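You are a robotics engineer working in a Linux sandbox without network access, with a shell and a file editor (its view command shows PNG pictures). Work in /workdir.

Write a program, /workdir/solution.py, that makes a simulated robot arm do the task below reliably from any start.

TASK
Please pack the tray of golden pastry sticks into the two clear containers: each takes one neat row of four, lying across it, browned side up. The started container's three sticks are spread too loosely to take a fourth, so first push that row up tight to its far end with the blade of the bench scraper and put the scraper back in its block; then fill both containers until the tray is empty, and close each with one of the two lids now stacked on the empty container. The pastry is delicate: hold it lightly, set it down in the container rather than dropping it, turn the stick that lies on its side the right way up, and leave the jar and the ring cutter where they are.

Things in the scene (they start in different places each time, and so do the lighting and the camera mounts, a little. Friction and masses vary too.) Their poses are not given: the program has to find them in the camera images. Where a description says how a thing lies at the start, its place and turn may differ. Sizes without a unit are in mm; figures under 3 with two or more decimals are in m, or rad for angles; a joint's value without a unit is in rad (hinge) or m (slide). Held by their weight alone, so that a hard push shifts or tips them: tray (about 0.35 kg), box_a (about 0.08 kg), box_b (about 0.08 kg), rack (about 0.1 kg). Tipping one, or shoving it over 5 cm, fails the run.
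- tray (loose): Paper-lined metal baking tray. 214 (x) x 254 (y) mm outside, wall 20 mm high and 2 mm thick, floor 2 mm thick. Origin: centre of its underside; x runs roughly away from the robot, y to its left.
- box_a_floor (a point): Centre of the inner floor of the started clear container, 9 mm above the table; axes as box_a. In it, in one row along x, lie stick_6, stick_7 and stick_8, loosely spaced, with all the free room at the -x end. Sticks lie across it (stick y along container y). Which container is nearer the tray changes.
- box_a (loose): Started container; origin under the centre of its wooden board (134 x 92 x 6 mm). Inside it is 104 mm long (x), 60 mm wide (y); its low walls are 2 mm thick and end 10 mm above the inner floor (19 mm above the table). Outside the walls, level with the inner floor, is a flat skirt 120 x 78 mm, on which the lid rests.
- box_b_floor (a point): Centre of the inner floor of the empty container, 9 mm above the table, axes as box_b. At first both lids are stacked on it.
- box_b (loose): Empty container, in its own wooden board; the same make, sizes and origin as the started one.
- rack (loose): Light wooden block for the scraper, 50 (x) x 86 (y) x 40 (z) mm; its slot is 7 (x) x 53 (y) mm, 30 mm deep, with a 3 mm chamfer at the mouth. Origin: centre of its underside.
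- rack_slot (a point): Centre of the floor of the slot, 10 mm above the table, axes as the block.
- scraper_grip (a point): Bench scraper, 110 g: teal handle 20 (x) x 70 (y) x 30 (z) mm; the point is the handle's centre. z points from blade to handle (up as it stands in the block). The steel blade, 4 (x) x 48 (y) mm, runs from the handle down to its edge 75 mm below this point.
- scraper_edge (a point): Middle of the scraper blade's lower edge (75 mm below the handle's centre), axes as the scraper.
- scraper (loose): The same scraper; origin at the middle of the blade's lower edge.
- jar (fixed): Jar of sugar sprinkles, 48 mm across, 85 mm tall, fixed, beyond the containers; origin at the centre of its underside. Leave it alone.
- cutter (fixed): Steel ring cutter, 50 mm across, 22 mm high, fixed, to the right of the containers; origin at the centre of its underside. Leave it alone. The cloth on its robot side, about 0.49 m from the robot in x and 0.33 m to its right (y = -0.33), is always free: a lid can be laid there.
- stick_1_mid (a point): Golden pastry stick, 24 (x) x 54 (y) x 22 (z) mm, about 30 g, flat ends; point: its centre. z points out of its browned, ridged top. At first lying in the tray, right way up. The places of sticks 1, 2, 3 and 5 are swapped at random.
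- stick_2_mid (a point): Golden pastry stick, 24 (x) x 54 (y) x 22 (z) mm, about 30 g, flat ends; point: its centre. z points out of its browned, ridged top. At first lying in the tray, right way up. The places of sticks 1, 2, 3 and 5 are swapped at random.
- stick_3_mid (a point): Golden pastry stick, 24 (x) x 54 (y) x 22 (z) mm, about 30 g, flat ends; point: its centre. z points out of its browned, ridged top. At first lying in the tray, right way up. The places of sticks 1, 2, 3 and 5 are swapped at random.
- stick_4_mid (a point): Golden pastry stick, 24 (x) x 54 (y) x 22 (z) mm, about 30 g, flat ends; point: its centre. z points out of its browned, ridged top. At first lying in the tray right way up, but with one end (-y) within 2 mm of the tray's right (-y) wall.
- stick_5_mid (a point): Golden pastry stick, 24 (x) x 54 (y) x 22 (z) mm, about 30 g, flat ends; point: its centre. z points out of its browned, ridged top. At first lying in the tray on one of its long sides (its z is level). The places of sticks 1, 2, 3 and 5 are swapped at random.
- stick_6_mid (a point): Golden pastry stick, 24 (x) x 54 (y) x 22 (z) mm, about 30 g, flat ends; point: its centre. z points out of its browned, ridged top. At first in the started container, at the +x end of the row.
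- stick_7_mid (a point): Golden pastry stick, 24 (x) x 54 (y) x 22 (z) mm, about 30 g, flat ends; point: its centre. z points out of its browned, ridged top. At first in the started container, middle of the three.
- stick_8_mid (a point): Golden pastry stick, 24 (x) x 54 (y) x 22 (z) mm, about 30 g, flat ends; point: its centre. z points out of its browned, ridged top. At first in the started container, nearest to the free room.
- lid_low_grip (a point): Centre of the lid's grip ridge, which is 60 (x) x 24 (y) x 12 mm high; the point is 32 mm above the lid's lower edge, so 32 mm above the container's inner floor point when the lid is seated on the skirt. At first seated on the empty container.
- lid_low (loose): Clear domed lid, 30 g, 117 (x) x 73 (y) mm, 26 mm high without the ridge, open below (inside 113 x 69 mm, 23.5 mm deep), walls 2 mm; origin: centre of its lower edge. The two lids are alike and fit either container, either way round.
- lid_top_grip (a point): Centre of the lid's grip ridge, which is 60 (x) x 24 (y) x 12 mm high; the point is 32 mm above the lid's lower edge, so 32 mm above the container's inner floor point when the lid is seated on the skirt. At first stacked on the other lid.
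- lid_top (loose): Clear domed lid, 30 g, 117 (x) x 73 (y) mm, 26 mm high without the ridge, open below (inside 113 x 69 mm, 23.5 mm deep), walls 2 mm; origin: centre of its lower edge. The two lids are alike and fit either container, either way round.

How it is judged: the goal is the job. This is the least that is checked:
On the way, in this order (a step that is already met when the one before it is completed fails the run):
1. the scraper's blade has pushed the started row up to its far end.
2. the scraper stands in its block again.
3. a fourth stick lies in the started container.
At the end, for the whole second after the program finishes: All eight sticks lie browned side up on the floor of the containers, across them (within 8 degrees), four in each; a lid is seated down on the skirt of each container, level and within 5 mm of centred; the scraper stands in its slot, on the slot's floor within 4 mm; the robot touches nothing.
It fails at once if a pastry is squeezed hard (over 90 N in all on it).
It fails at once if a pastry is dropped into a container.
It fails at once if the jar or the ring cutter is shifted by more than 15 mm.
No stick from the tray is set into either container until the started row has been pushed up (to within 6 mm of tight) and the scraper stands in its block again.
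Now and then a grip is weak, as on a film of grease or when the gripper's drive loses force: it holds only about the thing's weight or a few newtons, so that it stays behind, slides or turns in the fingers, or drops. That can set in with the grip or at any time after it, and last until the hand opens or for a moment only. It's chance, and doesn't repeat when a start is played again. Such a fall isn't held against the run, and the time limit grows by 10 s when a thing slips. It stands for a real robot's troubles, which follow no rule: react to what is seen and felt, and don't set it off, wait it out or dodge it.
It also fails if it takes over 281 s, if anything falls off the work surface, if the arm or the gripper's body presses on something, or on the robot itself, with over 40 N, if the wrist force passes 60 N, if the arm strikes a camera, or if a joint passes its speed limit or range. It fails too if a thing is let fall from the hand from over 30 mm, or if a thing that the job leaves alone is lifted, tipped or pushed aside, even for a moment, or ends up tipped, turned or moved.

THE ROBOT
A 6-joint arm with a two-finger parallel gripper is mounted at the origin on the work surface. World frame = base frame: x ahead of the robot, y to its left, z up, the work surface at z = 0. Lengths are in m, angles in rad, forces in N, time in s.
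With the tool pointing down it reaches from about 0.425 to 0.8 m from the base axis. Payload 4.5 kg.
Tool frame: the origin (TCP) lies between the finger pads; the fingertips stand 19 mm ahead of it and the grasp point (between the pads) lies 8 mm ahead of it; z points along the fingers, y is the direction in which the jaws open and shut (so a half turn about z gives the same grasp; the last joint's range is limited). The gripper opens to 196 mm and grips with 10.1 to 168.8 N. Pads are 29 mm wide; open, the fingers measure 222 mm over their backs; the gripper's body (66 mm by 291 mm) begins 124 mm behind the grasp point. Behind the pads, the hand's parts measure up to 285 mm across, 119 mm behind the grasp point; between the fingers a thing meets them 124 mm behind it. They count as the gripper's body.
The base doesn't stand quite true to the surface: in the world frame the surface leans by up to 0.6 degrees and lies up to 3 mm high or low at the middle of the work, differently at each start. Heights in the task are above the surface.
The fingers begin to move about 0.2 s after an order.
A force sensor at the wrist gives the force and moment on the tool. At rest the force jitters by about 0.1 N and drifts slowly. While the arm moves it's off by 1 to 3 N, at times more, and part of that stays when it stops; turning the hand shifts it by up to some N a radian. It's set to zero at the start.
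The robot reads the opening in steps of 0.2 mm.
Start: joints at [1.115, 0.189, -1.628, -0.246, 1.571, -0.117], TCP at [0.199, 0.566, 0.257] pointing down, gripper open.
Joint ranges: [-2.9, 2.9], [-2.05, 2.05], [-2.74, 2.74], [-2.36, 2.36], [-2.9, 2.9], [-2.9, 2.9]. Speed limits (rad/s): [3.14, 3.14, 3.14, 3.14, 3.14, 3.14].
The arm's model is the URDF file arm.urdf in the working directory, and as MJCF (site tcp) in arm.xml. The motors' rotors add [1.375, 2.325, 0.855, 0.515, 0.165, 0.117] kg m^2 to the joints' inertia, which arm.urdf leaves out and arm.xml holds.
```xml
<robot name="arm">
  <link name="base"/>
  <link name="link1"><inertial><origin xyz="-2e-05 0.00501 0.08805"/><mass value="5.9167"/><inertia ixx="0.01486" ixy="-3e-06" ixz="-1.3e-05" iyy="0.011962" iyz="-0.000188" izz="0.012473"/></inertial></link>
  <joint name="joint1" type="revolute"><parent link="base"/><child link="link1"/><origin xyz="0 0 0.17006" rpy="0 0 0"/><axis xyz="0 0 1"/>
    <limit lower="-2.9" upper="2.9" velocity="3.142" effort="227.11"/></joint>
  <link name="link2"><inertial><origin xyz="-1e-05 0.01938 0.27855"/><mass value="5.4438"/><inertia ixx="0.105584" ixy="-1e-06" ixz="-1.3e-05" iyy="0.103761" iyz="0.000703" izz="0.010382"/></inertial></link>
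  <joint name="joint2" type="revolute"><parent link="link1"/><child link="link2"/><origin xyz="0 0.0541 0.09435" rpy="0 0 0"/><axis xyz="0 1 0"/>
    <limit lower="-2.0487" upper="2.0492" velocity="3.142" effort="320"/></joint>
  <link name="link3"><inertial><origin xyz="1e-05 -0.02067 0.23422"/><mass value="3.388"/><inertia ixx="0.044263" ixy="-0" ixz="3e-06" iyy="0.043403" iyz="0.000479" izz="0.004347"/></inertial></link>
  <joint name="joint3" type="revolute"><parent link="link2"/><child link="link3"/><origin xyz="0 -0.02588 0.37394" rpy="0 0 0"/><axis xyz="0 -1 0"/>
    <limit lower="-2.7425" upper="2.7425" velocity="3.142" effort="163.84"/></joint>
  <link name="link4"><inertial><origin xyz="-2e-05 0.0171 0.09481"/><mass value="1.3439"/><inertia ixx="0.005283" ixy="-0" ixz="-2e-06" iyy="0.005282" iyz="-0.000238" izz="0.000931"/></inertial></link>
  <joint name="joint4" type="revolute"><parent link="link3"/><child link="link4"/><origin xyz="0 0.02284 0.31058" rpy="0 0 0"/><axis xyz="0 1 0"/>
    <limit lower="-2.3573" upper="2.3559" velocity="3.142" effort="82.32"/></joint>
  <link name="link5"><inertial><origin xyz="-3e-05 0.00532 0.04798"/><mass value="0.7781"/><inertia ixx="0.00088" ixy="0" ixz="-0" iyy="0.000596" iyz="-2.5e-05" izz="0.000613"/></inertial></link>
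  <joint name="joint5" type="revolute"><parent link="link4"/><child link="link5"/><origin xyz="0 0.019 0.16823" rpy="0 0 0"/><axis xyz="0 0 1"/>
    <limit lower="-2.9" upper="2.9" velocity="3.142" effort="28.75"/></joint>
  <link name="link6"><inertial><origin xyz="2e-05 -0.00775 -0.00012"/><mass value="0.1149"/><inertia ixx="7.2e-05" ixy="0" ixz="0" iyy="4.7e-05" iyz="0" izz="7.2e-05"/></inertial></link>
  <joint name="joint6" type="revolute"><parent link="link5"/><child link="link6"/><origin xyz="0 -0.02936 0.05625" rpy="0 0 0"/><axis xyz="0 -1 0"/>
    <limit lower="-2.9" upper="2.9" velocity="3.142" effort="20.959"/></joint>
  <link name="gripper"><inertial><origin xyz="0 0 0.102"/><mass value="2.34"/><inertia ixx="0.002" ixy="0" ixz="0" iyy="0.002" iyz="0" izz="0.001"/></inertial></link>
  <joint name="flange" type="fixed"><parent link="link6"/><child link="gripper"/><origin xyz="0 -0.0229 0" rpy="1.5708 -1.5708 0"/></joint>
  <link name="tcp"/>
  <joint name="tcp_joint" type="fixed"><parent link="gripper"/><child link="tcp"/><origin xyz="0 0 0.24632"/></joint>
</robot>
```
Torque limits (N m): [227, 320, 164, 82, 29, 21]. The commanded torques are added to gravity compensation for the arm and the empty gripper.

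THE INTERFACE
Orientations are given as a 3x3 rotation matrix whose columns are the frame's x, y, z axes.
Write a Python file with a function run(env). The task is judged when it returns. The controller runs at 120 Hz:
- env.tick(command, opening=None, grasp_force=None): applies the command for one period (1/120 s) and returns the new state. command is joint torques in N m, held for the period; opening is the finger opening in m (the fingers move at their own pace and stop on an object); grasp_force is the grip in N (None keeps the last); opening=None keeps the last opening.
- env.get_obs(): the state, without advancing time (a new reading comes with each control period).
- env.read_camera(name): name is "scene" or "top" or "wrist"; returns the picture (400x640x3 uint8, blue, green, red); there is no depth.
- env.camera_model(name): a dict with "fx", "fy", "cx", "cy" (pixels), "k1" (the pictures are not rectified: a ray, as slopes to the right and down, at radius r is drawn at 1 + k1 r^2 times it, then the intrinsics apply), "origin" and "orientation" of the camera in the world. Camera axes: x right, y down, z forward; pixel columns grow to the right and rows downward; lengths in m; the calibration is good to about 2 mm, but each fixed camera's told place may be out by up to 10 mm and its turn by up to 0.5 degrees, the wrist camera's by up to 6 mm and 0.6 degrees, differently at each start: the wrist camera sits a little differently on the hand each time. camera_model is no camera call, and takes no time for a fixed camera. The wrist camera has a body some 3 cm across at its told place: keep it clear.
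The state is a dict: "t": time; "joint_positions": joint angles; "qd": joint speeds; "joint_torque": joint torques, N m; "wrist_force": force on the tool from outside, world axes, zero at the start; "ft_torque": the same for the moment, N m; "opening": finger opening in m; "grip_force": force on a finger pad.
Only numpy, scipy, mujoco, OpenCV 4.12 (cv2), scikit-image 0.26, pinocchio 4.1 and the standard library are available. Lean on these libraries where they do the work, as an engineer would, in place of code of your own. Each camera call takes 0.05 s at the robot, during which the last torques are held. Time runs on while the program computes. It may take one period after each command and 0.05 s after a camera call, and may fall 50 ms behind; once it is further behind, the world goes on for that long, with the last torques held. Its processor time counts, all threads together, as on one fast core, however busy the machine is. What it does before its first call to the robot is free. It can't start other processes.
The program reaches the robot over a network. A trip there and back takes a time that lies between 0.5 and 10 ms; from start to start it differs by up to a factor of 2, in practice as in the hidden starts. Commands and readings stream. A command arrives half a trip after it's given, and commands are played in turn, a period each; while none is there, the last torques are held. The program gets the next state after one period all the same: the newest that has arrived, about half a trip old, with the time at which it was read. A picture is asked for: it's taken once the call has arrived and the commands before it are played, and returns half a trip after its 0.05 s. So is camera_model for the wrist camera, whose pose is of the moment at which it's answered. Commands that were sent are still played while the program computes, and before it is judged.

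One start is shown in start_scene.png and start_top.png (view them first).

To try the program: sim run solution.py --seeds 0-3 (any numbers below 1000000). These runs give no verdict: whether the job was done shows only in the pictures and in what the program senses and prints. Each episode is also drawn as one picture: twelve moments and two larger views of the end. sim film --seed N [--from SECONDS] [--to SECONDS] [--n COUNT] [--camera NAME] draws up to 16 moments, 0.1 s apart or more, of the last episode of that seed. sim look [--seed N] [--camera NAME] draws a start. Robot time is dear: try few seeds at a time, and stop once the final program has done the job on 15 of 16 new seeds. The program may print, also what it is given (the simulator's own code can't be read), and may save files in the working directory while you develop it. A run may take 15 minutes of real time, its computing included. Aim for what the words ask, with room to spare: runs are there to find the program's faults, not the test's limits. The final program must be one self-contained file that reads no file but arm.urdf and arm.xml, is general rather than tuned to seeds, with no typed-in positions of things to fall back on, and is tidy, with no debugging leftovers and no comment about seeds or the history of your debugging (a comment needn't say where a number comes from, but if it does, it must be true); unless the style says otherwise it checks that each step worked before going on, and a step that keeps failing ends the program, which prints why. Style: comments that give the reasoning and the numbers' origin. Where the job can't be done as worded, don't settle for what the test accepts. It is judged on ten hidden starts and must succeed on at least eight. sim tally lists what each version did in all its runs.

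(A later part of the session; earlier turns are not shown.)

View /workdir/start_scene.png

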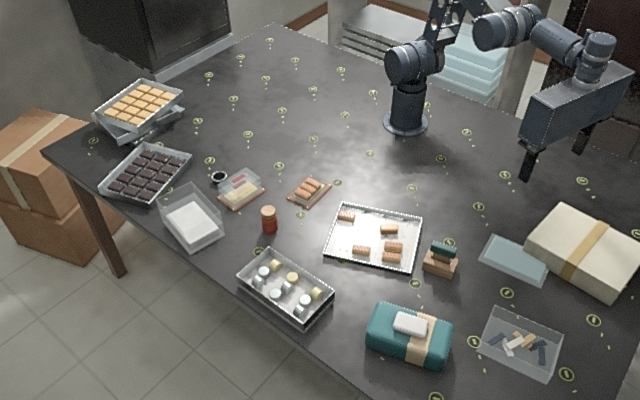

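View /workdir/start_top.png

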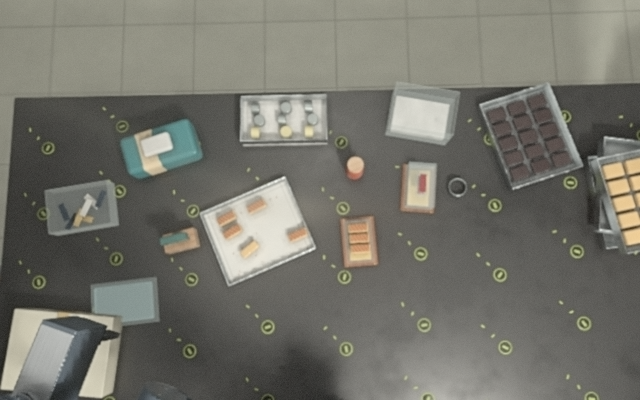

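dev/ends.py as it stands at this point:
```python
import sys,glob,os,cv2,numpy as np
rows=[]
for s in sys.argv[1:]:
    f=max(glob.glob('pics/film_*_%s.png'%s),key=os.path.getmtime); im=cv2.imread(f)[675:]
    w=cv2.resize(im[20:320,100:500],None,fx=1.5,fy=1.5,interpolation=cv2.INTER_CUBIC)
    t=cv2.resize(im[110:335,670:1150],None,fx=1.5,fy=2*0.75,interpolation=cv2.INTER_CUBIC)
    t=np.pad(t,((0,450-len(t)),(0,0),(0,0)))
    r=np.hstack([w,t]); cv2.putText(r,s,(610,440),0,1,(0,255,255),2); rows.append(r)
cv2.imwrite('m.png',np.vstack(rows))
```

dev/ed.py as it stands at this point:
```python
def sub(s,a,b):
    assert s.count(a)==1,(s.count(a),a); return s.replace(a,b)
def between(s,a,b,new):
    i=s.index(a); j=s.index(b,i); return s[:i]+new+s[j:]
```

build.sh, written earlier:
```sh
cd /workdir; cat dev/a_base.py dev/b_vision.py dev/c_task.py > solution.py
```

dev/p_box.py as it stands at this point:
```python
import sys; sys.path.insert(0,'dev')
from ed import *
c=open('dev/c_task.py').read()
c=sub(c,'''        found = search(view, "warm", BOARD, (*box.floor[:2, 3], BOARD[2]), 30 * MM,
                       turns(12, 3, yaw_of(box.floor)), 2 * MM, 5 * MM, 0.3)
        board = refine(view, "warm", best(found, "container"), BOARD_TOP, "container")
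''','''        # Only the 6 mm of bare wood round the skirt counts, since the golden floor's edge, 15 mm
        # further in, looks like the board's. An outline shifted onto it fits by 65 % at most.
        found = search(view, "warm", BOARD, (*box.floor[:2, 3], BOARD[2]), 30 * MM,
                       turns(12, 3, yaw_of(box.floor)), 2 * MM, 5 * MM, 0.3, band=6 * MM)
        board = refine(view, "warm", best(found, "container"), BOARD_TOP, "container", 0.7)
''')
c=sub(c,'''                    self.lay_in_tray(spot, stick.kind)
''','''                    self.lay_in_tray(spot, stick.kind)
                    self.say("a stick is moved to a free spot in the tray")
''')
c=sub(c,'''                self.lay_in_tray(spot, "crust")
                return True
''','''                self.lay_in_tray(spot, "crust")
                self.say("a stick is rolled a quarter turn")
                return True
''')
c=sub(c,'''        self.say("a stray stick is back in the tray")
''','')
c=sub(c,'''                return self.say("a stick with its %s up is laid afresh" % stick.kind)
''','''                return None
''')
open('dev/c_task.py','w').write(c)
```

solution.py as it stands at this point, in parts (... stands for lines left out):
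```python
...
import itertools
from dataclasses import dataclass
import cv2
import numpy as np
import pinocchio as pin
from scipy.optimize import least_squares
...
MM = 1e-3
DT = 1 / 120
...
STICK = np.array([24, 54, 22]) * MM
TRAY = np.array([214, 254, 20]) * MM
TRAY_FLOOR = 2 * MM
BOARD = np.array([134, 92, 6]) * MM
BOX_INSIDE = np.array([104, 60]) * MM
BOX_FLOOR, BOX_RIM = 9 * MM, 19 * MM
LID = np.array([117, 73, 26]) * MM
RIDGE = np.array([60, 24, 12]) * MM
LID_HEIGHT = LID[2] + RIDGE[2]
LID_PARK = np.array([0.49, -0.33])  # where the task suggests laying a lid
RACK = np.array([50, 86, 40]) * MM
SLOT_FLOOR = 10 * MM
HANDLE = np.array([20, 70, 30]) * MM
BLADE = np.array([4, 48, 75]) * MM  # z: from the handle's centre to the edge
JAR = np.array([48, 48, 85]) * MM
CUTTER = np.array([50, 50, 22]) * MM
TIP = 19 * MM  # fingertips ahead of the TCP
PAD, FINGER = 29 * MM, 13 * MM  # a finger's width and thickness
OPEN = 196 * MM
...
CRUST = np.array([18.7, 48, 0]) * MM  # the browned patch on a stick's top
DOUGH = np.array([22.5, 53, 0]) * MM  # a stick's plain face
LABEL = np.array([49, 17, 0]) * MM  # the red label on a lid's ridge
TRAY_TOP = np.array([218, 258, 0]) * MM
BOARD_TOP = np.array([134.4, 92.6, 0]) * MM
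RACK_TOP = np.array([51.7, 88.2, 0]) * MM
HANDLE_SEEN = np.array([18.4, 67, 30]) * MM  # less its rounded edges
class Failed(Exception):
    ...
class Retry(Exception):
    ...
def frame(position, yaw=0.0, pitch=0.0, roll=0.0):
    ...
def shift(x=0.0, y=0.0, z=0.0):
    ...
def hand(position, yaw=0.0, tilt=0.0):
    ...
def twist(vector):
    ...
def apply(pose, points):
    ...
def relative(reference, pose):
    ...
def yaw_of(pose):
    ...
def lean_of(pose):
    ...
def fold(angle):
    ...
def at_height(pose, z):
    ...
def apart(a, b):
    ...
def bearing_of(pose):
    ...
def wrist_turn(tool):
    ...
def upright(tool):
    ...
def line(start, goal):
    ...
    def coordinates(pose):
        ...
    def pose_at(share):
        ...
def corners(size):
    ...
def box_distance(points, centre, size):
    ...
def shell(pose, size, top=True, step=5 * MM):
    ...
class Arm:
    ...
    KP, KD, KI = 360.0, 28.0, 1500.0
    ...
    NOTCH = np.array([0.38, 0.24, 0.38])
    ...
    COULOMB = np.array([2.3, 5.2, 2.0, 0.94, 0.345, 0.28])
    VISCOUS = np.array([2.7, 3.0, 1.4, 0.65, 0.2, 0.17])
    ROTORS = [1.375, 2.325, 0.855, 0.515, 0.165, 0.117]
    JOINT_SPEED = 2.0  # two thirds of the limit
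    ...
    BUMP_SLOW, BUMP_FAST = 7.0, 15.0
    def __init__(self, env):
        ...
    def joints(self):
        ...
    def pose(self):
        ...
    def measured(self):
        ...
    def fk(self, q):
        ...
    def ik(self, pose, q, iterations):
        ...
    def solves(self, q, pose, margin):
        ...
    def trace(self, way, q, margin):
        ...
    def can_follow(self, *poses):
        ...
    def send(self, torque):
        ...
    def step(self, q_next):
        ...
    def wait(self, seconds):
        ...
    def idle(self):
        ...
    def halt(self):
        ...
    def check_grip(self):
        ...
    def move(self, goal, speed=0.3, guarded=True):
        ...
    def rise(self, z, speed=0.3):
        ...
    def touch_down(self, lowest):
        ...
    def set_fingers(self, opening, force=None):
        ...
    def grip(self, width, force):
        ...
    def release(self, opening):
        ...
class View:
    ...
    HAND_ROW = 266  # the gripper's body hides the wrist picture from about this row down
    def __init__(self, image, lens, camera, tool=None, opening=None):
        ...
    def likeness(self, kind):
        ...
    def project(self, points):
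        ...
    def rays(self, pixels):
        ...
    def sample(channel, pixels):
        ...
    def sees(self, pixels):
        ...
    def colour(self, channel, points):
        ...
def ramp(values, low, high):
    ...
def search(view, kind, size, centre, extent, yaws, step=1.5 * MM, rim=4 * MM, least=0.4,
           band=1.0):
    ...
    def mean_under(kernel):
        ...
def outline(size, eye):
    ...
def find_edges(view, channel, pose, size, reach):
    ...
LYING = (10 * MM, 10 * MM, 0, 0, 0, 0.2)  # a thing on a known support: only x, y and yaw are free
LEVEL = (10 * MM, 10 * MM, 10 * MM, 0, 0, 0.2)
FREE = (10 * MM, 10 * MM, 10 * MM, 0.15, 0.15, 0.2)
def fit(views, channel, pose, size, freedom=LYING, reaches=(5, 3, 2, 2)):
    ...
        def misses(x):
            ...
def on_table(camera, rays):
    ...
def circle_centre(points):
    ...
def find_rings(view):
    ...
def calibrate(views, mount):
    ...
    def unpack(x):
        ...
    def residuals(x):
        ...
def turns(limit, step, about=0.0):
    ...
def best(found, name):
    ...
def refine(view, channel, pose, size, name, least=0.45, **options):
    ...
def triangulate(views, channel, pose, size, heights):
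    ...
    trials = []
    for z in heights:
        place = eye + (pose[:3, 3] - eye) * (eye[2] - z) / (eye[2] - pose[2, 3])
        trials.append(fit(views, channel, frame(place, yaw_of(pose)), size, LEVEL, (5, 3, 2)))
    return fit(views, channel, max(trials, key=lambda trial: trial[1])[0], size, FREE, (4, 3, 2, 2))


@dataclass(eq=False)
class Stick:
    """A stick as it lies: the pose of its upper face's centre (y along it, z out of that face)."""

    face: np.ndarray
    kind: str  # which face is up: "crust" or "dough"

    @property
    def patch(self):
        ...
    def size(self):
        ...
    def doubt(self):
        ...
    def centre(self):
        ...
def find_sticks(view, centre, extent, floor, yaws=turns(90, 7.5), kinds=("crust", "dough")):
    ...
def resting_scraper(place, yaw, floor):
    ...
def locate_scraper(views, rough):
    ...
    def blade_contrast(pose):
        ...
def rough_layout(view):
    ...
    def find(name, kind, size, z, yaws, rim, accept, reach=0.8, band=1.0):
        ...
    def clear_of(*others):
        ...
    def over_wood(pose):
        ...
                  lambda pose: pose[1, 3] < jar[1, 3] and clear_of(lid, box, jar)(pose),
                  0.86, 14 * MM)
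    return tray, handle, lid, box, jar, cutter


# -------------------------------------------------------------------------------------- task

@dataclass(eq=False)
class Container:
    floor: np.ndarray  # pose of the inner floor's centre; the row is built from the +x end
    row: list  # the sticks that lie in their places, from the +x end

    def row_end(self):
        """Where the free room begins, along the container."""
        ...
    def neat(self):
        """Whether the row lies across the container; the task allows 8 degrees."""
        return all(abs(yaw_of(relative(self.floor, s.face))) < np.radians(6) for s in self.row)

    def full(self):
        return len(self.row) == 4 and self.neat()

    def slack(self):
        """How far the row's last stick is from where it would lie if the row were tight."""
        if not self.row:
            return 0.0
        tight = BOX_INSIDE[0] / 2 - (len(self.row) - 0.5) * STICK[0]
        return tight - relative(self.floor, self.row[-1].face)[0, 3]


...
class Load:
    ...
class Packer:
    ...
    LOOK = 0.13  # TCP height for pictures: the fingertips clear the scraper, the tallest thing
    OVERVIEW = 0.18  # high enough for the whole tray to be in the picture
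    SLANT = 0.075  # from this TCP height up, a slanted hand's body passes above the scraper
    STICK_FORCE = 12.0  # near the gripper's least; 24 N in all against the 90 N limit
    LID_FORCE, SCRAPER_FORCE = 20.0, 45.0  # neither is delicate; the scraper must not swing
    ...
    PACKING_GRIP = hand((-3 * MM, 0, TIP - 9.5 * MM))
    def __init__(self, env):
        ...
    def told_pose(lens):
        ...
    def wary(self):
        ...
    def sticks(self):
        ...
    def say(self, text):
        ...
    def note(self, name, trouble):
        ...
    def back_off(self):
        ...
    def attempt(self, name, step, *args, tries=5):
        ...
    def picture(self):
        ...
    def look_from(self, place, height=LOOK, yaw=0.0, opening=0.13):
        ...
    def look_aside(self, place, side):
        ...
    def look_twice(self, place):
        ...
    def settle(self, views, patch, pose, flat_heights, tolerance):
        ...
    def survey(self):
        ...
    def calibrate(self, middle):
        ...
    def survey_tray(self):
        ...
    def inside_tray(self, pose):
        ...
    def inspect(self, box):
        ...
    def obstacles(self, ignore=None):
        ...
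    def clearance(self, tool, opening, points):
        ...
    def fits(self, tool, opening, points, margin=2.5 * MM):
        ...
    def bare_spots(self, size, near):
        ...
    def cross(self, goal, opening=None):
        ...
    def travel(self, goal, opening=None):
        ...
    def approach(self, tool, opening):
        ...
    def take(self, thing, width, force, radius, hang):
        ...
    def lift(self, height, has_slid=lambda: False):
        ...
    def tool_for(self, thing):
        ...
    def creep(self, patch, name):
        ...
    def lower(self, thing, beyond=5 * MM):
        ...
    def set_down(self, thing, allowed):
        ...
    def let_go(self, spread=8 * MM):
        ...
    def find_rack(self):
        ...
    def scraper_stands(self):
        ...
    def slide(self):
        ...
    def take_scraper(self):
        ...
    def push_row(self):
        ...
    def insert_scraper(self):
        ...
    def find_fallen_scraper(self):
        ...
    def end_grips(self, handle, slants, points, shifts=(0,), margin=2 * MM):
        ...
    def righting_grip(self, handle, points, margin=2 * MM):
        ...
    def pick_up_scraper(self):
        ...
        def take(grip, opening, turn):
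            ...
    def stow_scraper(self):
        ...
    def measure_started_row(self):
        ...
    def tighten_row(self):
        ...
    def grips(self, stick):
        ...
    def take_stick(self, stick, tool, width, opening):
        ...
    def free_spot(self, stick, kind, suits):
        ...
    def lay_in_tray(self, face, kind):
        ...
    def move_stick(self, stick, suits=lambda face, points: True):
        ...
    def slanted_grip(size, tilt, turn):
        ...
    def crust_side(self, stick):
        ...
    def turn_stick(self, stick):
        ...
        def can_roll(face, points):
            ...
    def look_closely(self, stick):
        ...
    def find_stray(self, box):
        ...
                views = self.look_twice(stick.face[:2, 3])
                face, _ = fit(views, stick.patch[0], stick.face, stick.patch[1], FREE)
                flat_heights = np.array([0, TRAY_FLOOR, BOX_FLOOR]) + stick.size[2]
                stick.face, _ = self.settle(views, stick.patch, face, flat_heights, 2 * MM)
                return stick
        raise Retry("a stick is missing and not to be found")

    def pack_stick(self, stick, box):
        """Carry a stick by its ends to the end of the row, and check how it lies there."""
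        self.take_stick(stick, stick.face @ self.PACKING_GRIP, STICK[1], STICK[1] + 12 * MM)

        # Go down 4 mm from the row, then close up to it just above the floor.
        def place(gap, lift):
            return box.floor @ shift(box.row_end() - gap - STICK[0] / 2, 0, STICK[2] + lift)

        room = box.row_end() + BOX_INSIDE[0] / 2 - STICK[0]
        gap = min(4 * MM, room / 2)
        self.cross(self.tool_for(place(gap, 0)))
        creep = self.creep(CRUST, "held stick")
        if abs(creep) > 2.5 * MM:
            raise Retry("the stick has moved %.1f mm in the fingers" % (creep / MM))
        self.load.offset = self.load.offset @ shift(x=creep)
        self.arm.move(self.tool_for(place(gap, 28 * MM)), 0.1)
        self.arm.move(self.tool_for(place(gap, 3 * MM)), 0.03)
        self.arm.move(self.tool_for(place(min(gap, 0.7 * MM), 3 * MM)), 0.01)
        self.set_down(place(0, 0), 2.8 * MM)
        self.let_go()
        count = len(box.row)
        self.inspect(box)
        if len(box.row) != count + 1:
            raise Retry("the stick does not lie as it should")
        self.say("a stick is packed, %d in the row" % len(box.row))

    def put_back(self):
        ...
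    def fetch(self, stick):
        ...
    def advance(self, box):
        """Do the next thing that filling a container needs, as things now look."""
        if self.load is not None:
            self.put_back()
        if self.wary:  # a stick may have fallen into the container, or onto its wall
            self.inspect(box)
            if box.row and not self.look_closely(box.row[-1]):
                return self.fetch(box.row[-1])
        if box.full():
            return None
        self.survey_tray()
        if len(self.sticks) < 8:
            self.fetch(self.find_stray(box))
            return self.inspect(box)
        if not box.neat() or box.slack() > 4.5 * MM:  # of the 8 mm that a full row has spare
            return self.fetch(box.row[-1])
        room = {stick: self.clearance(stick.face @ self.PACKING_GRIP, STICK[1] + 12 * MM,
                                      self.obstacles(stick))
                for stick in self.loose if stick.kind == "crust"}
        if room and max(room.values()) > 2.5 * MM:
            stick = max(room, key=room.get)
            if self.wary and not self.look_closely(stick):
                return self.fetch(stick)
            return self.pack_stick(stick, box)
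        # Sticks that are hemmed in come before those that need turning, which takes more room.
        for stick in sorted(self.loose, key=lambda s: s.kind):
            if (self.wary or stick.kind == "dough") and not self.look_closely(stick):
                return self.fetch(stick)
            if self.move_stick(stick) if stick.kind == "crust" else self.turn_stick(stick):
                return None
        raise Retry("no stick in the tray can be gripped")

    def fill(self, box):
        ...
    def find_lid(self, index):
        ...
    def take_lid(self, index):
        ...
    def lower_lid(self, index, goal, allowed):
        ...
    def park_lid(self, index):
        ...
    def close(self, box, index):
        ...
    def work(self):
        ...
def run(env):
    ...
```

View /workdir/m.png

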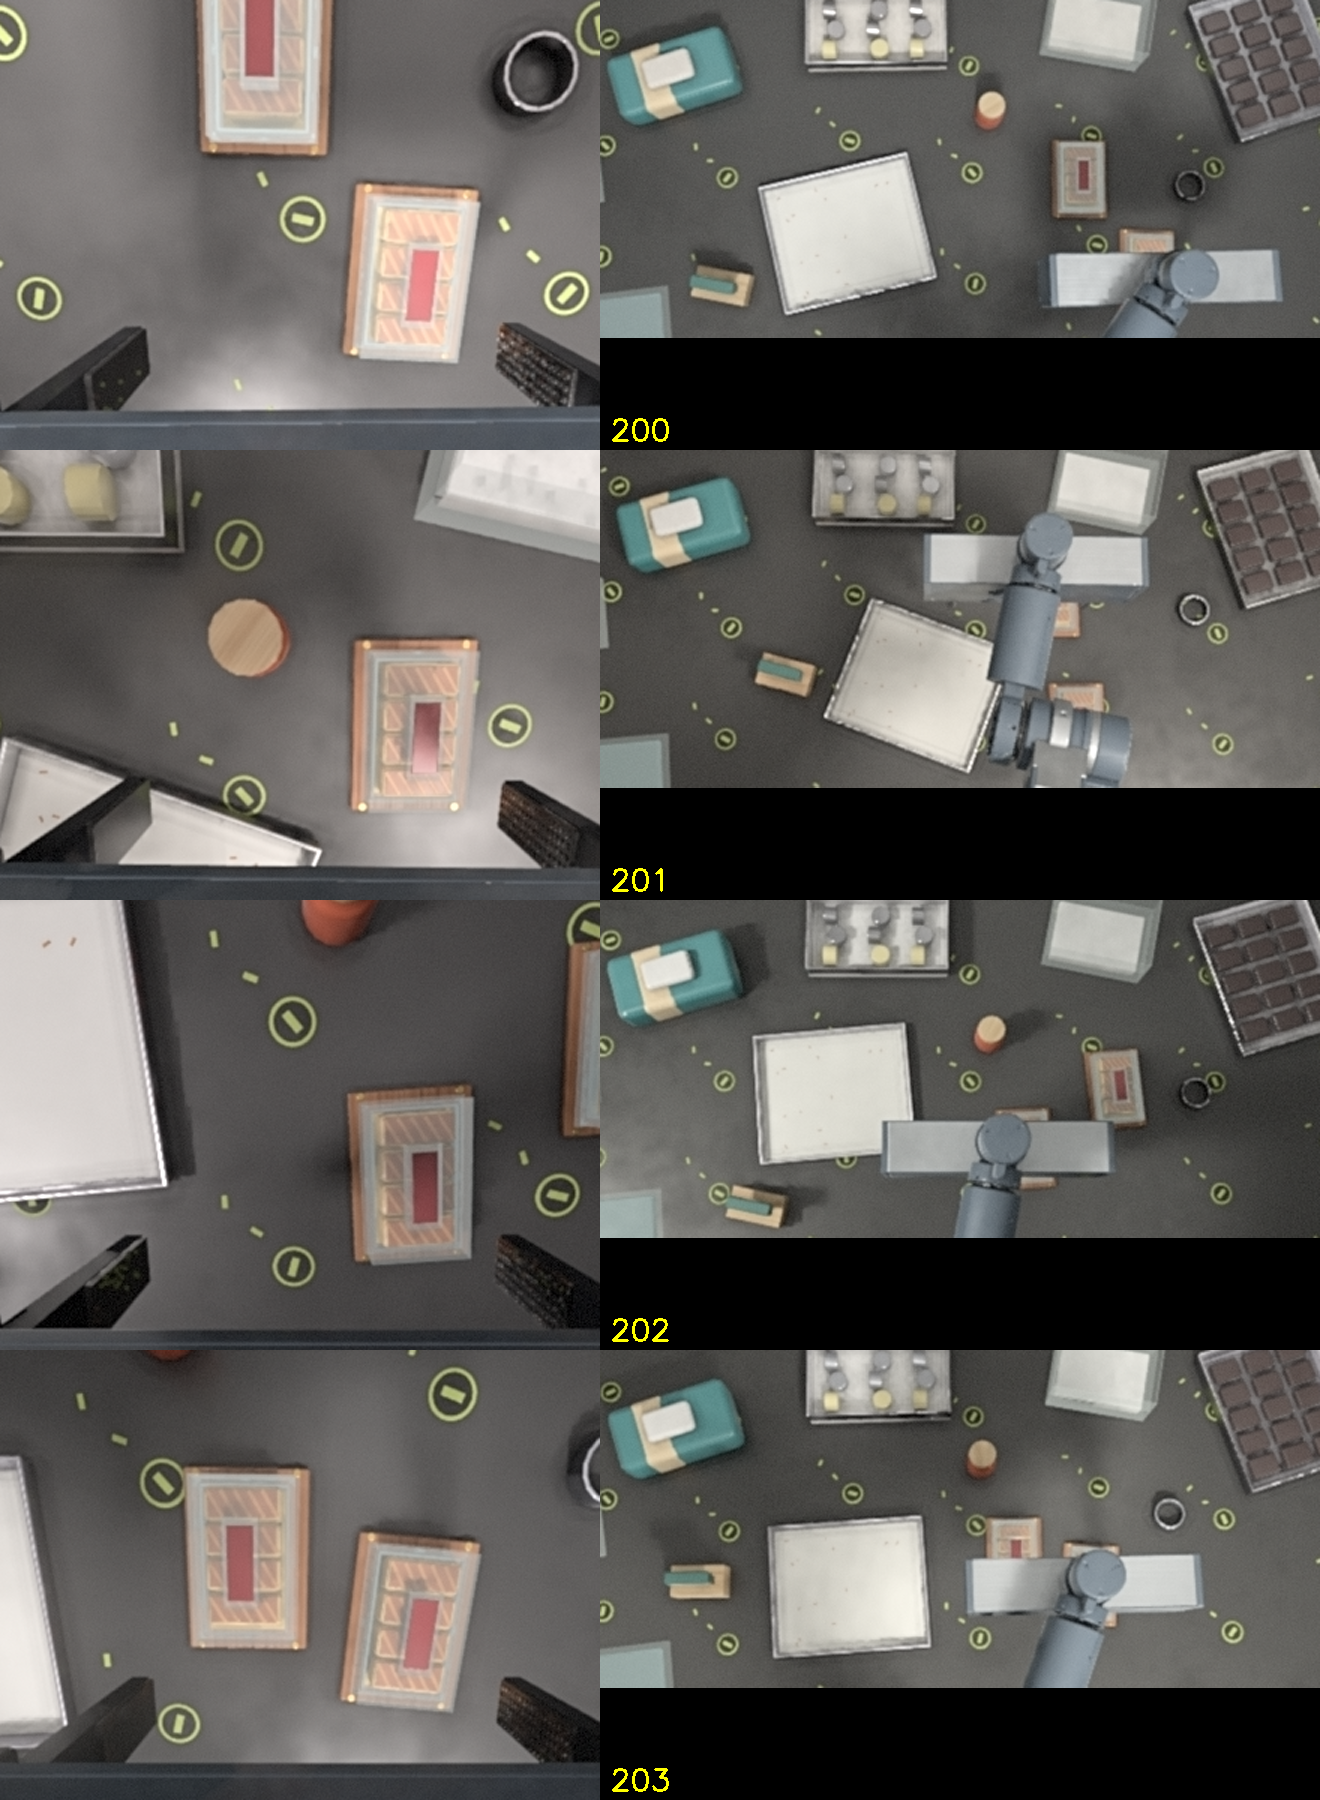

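```bash
cd /workdir && sim run solution.py --seeds 204-207; sim tally | grep stands; python3 dev/ends.py 204 205 206 207
```

```text
seed 204: ran (185.11 s, 3.17 s of it while the program computed)
  peaks (forces smoothed over 0.04 s; joint_speed as a share of its limit): {'wrist_N': 6.5, 'joint_speed': 0.64}
  printed:
     11.5 s  calibrated to 0.18 mm
     36.9 s  the row is 0.2 mm from tight, the scraper stands in its block
     46.8 s  a stick is packed, 4 in the row
     53.7 s  closing the started container: the grip is weak
     68.9 s  a lid is seated, 0.3 mm off centre
     91.5 s  a stick is packed, 1 in the row
    104.0 s  a stick is packed, 2 in the row
    113.2 s  a stick is moved to a free spot in the tray
    119.4 s  filling: the grip is weak
    137.3 s  a stick is packed, 3 in the row
    147.6 s  a stick is moved to a free spot in the tray
    160.2 s  a stick is rolled a quarter turn
    172.6 s  a stick is packed, 4 in the row
    183.6 s  a lid is seated, 0.1 mm off centre
    183.6 s  done
seed 205: ran (226.52 s, 4.77 s of it while the program computed)
  peaks (forces smoothed over 0.04 s; joint_speed as a share of its limit): {'wrist_N': 6.71, 'joint_speed': 0.64}
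  printed:
     11.4 s  calibrated to 0.38 mm
     36.9 s  the row is 0.2 mm from tight, the scraper stands in its block
     47.1 s  a stick is packed, 4 in the row
     58.7 s  a lid is seated, 0.2 mm off centre
     80.1 s  a stick is packed, 1 in the row
     92.0 s  a stick is packed, 2 in the row
    100.7 s  a stick is moved to a free spot in the tray
    111.7 s  a stick is packed, 3 in the row
    121.5 s  a stick is moved to a free spot in the tray
    132.1 s  a stick is packed, 3 in the row
    141.9 s  a stick is moved to a free spot in the tray
    147.7 s  filling: the grip is weak
    163.8 s  a stick is packed, 3 in the row
    173.7 s  a stick is moved to a free spot in the tray
    184.2 s  a stick is packed, 3 in the row
    194.0 s  a stick is moved to a free spot in the tray
    204.5 s  a stick is packed, 3 in the row
    214.4 s  a stick is moved to a free spot in the tray
    224.9 s  a stick is packed, 3 in the row
    224.9 s  stopped: the container does not get full
seed 206: ran (181.53 s, 3.4 s of it while the program computed)
  peaks (forces smoothed over 0.04 s; joint_speed as a share of its limit): {'wrist_N': 6.5, 'joint_speed': 0.64}
  printed:
     11.5 s  calibrated to 0.23 mm
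     40.2 s  the row is -0.1 mm from tight, the scraper stands in its block
     51.6 s  a stick is packed, 4 in the row
     62.6 s  a lid is seated, 0.1 mm off centre
     84.5 s  a stick is packed, 1 in the row
     88.7 s  filling: it slipped out of the fingers
    104.0 s  a stick is packed, 2 in the row
    110.1 s  filling: the grip is weak
    124.1 s  a stick is moved to a free spot in the tray
    134.8 s  a stick is packed, 3 in the row
    144.2 s  a stick is moved to a free spot in the tray
    157.3 s  a stick is rolled a quarter turn
    168.5 s  a stick is packed, 4 in the row
    180.0 s  a lid is seated, 0.3 mm off centre
    180.0 s  done
seed 207: ran (172.27 s, 2.84 s of it while the program computed)
  peaks (forces smoothed over 0.04 s; joint_speed as a share of its limit): {'wrist_N': 6.72, 'joint_speed': 0.64}
  printed:
     11.5 s  calibrated to 0.30 mm
     40.3 s  the row is 0.2 mm from tight, the scraper stands in its block
     49.4 s  filling: it met something 3.4 mm too high
     70.3 s  a stick is packed, 4 in the row
     81.4 s  a lid is seated, 0.3 mm off centre
    103.2 s  a stick is packed, 1 in the row
    114.4 s  a stick is packed, 2 in the row
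    122.5 s  a stick is moved to a free spot in the tray
    133.9 s  a stick is packed, 3 in the row
    147.2 s  a stick is rolled a quarter turn
    158.5 s  a stick is packed, 4 in the row
    170.8 s  a lid is seated, 0.1 mm off centre
    170.8 s  done
seed 204 drawn, picture: /workdir/pics/film_41_204.png
seed 205 drawn, picture: /workdir/pics/film_41_205.png
seed 206 drawn, picture: /workdir/pics/film_41_206.png
seed 207 drawn, picture: /workdir/pics/film_41_207.png
4 run
version 14, solution.py as it stands: 8 runs, on seeds 200-207; peak wrist force 7 N, highest fall 3 mm, largest shift of a thing to be left alone 0 mm
```

```bash
cd /workdir && sim film --seed 205 --from 79.9 --to 91.8 --n 2 --camera wrist; sim film --seed 205 --from 111.5 --to 131.9 --n 2 --camera wrist; sim film --seed 205 --from 109.2 --to 224.7 --n 2 --camera wrist; python3 -c "
import cv2,glob,os,numpy as np
fs=sorted(glob.glob('pics/part_*_205.png'),key=os.path.getmtime)[-3:]
T=[]
for f in fs:
    im=cv2.imread(f)
    for x in (0,600): T.append(cv2.resize(im[60:300,x+210:x+390],None,fx=2.5,fy=2.5,interpolation=cv2.INTER_CUBIC))
cv2.imwrite('m.png',np.vstack([np.hstack(T[:3]),np.hstack(T[3:])]))"
```

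View /workdir/m.png

```text
picture: /workdir/pics/part_16_205.png
picture: /workdir/pics/part_17_205.png
picture: /workdir/pics/part_18_205.png
```

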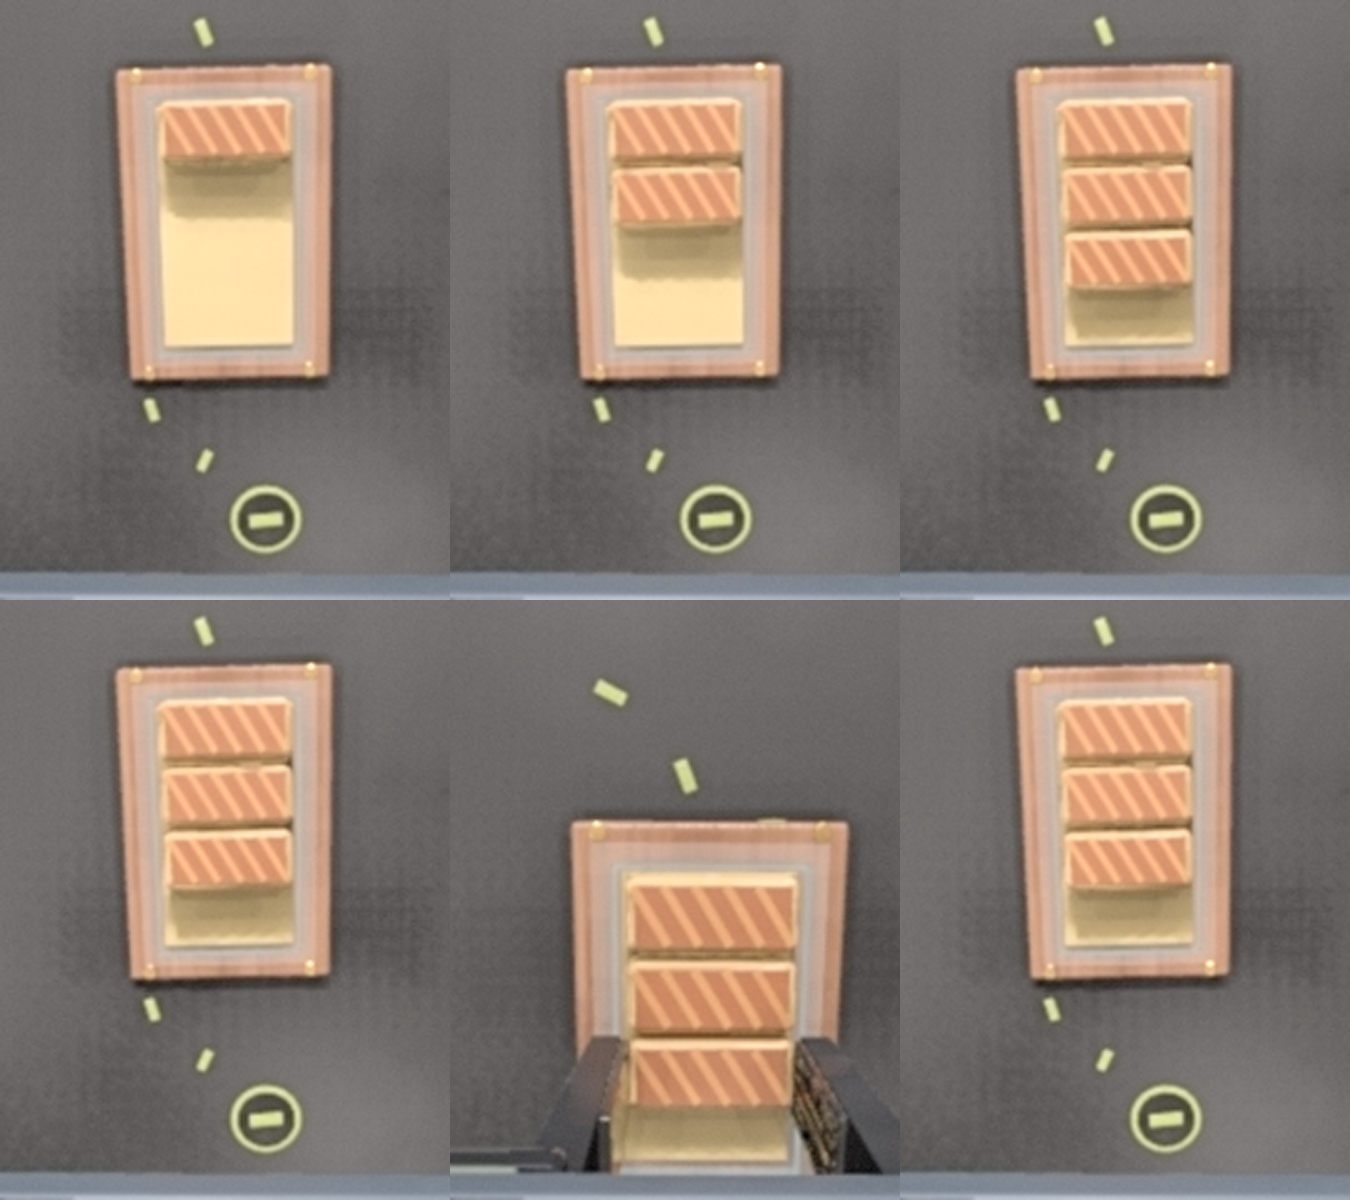

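```bash
cd /workdir && cat > dev/p_tight.py <<'E'
import sys; sys.path.insert(0,'dev')
from ed import *
c=open('dev/c_task.py').read()
c=between(c,'    def slack(self):','@dataclass\nclass Load','''    def spare(self):
        """The length that one more stick would leave free; 8 mm for the fourth in a tight row."""
        return self.row_end() + BOX_INSIDE[0] / 2 - STICK[0]

    @staticmethod
    def tight_place(index):
        """Where along the container a stick's centre lies when the row is tight."""
        return BOX_INSIDE[0] / 2 - (index + 0.5) * STICK[0]

    def slack(self):
        """How far the row's last stick is from where it would lie if the row were tight."""
        return self.tight_place(len(self.row) - 1) - relative(self.floor, self.row[-1].face)[0, 3]


''')
c=between(c,'''        # Go down 4 mm from the row''','''        creep = self.creep(CRUST''','''        def place(x, lift):
            return box.floor @ shift(x, 0, STICK[2] + lift)

        # Go down 4 mm from the row, then close up just above the floor. Going on to the tight
        # place nudges the row ahead, so that small gaps cannot add up and shut out the fourth.
        entry = box.row_end() - min(4 * MM, box.spare() / 2) - STICK[0] / 2
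        tight = box.tight_place(len(box.row)) - 0.5 * MM  # short by the error of the measurement
        self.cross(self.tool_for(place(entry, 0)))
''')
c=sub(c,'''        self.arm.move(self.tool_for(place(gap, 28 * MM)), 0.1)
        self.arm.move(self.tool_for(place(gap, 3 * MM)), 0.03)
        self.arm.move(self.tool_for(place(min(gap, 0.7 * MM), 3 * MM)), 0.01)
        self.set_down(place(0, 0), 2.8 * MM)
''','''        self.arm.move(self.tool_for(place(entry, 28 * MM)), 0.1)
        self.arm.move(self.tool_for(place(entry, 3 * MM)), 0.03)
        self.arm.move(self.tool_for(place(tight, 3 * MM)), 0.01)
        self.set_down(place(tight, 0), 2.8 * MM)
''')
c=sub(c,'''        self.say("a stick is packed, %d in the row" % len(box.row))''','''        self.say("a stick is packed: %d in the row, %.1f mm from tight"
                 % (len(box.row), box.slack() / MM))''')
c=sub(c,'''        if not box.neat() or box.slack() > 4.5 * MM:  # of the 8 mm that a full row has spare
''','''        if not box.neat() or box.spare() < 3 * MM:  # laying its last stick again tidies the row
''')
open('dev/c_task.py','w').write(c)
E
python3 dev/p_tight.py && sh dev/build.sh && awk 'length>100{print FILENAME":"FNR": "$0}' solution.py; grep -n "def pack_stick" -A32 solution.py; sim run dev/wrap.py --seeds 205
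```

View /workdir/pics/film_41_207.png

```text
1506:    def pack_stick(self, stick, box):
1507-        """Carry a stick by its ends to the end of the row, and check how it lies there."""
1508-        self.take_stick(stick, stick.face @ self.PACKING_GRIP, STICK[1], STICK[1] + 12 * MM)
1509-
1510-        def place(x, lift):
1511-            return box.floor @ shift(x, 0, STICK[2] + lift)
1512-
1513-        # Go down 4 mm from the row, then close up just above the floor. Going on to the tight
1514-        # place nudges the row ahead, so that small gaps cannot add up and shut out the fourth.
1515-        entry = box.row_end() - min(4 * MM, box.spare() / 2) - STICK[0] / 2
1516-        tight = box.tight_place(len(box.row)) - 0.5 * MM  # short by the error of the measurement
1517-        self.cross(self.tool_for(place(entry, 0)))
1518-        creep = self.creep(CRUST, "held stick")
1519-        if abs(creep) > 2.5 * MM:
1520-            raise Retry("the stick has moved %.1f mm in the fingers" % (creep / MM))
1521-        self.load.offset = self.load.offset @ shift(x=creep)
1522-        self.arm.move(self.tool_for(place(entry, 28 * MM)), 0.1)
1523-        self.arm.move(self.tool_for(place(entry, 3 * MM)), 0.03)
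1524-        self.arm.move(self.tool_for(place(tight, 3 * MM)), 0.01)
1525-        self.set_down(place(tight, 0), 2.8 * MM)
1526-        self.let_go()
1527-        count = len(box.row)
1528-        self.inspect(box)
1529-        if len(box.row) != count + 1:
1530-            raise Retry("the stick does not lie as it should")
1531-        self.say("a stick is packed: %d in the row, %.1f mm from tight"
1532-                 % (len(box.row), box.slack() / MM))
1533-
1534-    def put_back(self):
1535-        """Lay a stick that is still in the hand back in the tray, to grip it afresh."""
1536-        spot = self.free_spot(Stick(self.tray, "crust"), "crust", lambda face, points: self.fits(
1537-            self.tool_for(face), self.arm.obs["opening"] + 12 * MM, points))
1538-        if spot is None:
seed 205: ran (181.39 s, 4.02 s of it while the program computed)
  peaks (forces smoothed over 0.04 s; joint_speed as a share of its limit): {'wrist_N': 6.71, 'joint_speed': 0.64}
  printed:
     11.6 s  calibrated to 0.40 mm
     22.1 s  pushing the row up: the grip is weak
     47.6 s  the row is 0.3 mm from tight, the scraper stands in its block
     57.7 s  a stick is packed: 4 in the row, 1.3 mm from tight
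     69.2 s  a lid is seated, 0.2 mm off centre
     85.7 s  filling: the grip is weak
    100.7 s  a stick is packed: 1 in the row, 1.6 mm from tight
    112.5 s  a stick is packed: 2 in the row, 1.5 mm from tight
    121.2 s  a stick is moved to a free spot in the tray
    132.2 s  a stick is packed: 3 in the row, 1.5 mm from tight
    142.6 s  a stick is moved to a free spot in the tray
    156.0 s  a stick is rolled a quarter turn
    168.5 s  a stick is packed: 4 in the row, 1.3 mm from tight
    179.5 s  a lid is seated, 0.1 mm off centre
    179.5 s  done
    WEAK at [83.57, 84.92] min 3.7113450095057487
    minq {'218': 0.99, '19': 0.39, '22': 0.91, '134': 0.94, '52': 0.79, '18': 0.92, '49': 1.0}
    18.7 grip 19.7 45.0N | 29.3 grip 19.7 45.0N | slide 0 | slide 0 | 35.0 touch 0.3 | slide 0 | 43.9 touch -0.1 | 51.2 grip 54.0 12.0N | creep 0.9 | 55.3 touch -1.8 | 61.9 grip 23.9 20.0N | creep -0.1 | 66.0 touch -0.0 | 73.7 grip 23.9 20.0N | 77.3 touch 0.1 | 83.5 grip 54.0 12.0N | 93.8 grip 54.0 12.0N | creep 0.5 | 98.8 touch 0.2 | 105.4 grip 54.0 12.0N | creep 0.7 | 110.5 touch 0.3 | 117.1 grip 23.9 12.0N | 120.4 touch -0.1 | 125.3 grip 54.0 12.0N | creep 0.7 | 130.2 touch 0.3 | 138.0 grip 54.0 12.0N | 141.7 touch 0.0 | 150.2 grip 54.0 12.0N | 155.2 touch 0.5 | 161.7 grip 54.0 12.0N | creep 0.4 | 166.5 touch 0.3 | 172.6 grip 23.9 20.0N | creep 0.1 | 176.6 touch 0.1
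    data/r_29464_626.pkl
seed 205 drawn, picture: /workdir/pics/film_42_205.png
1 run
```

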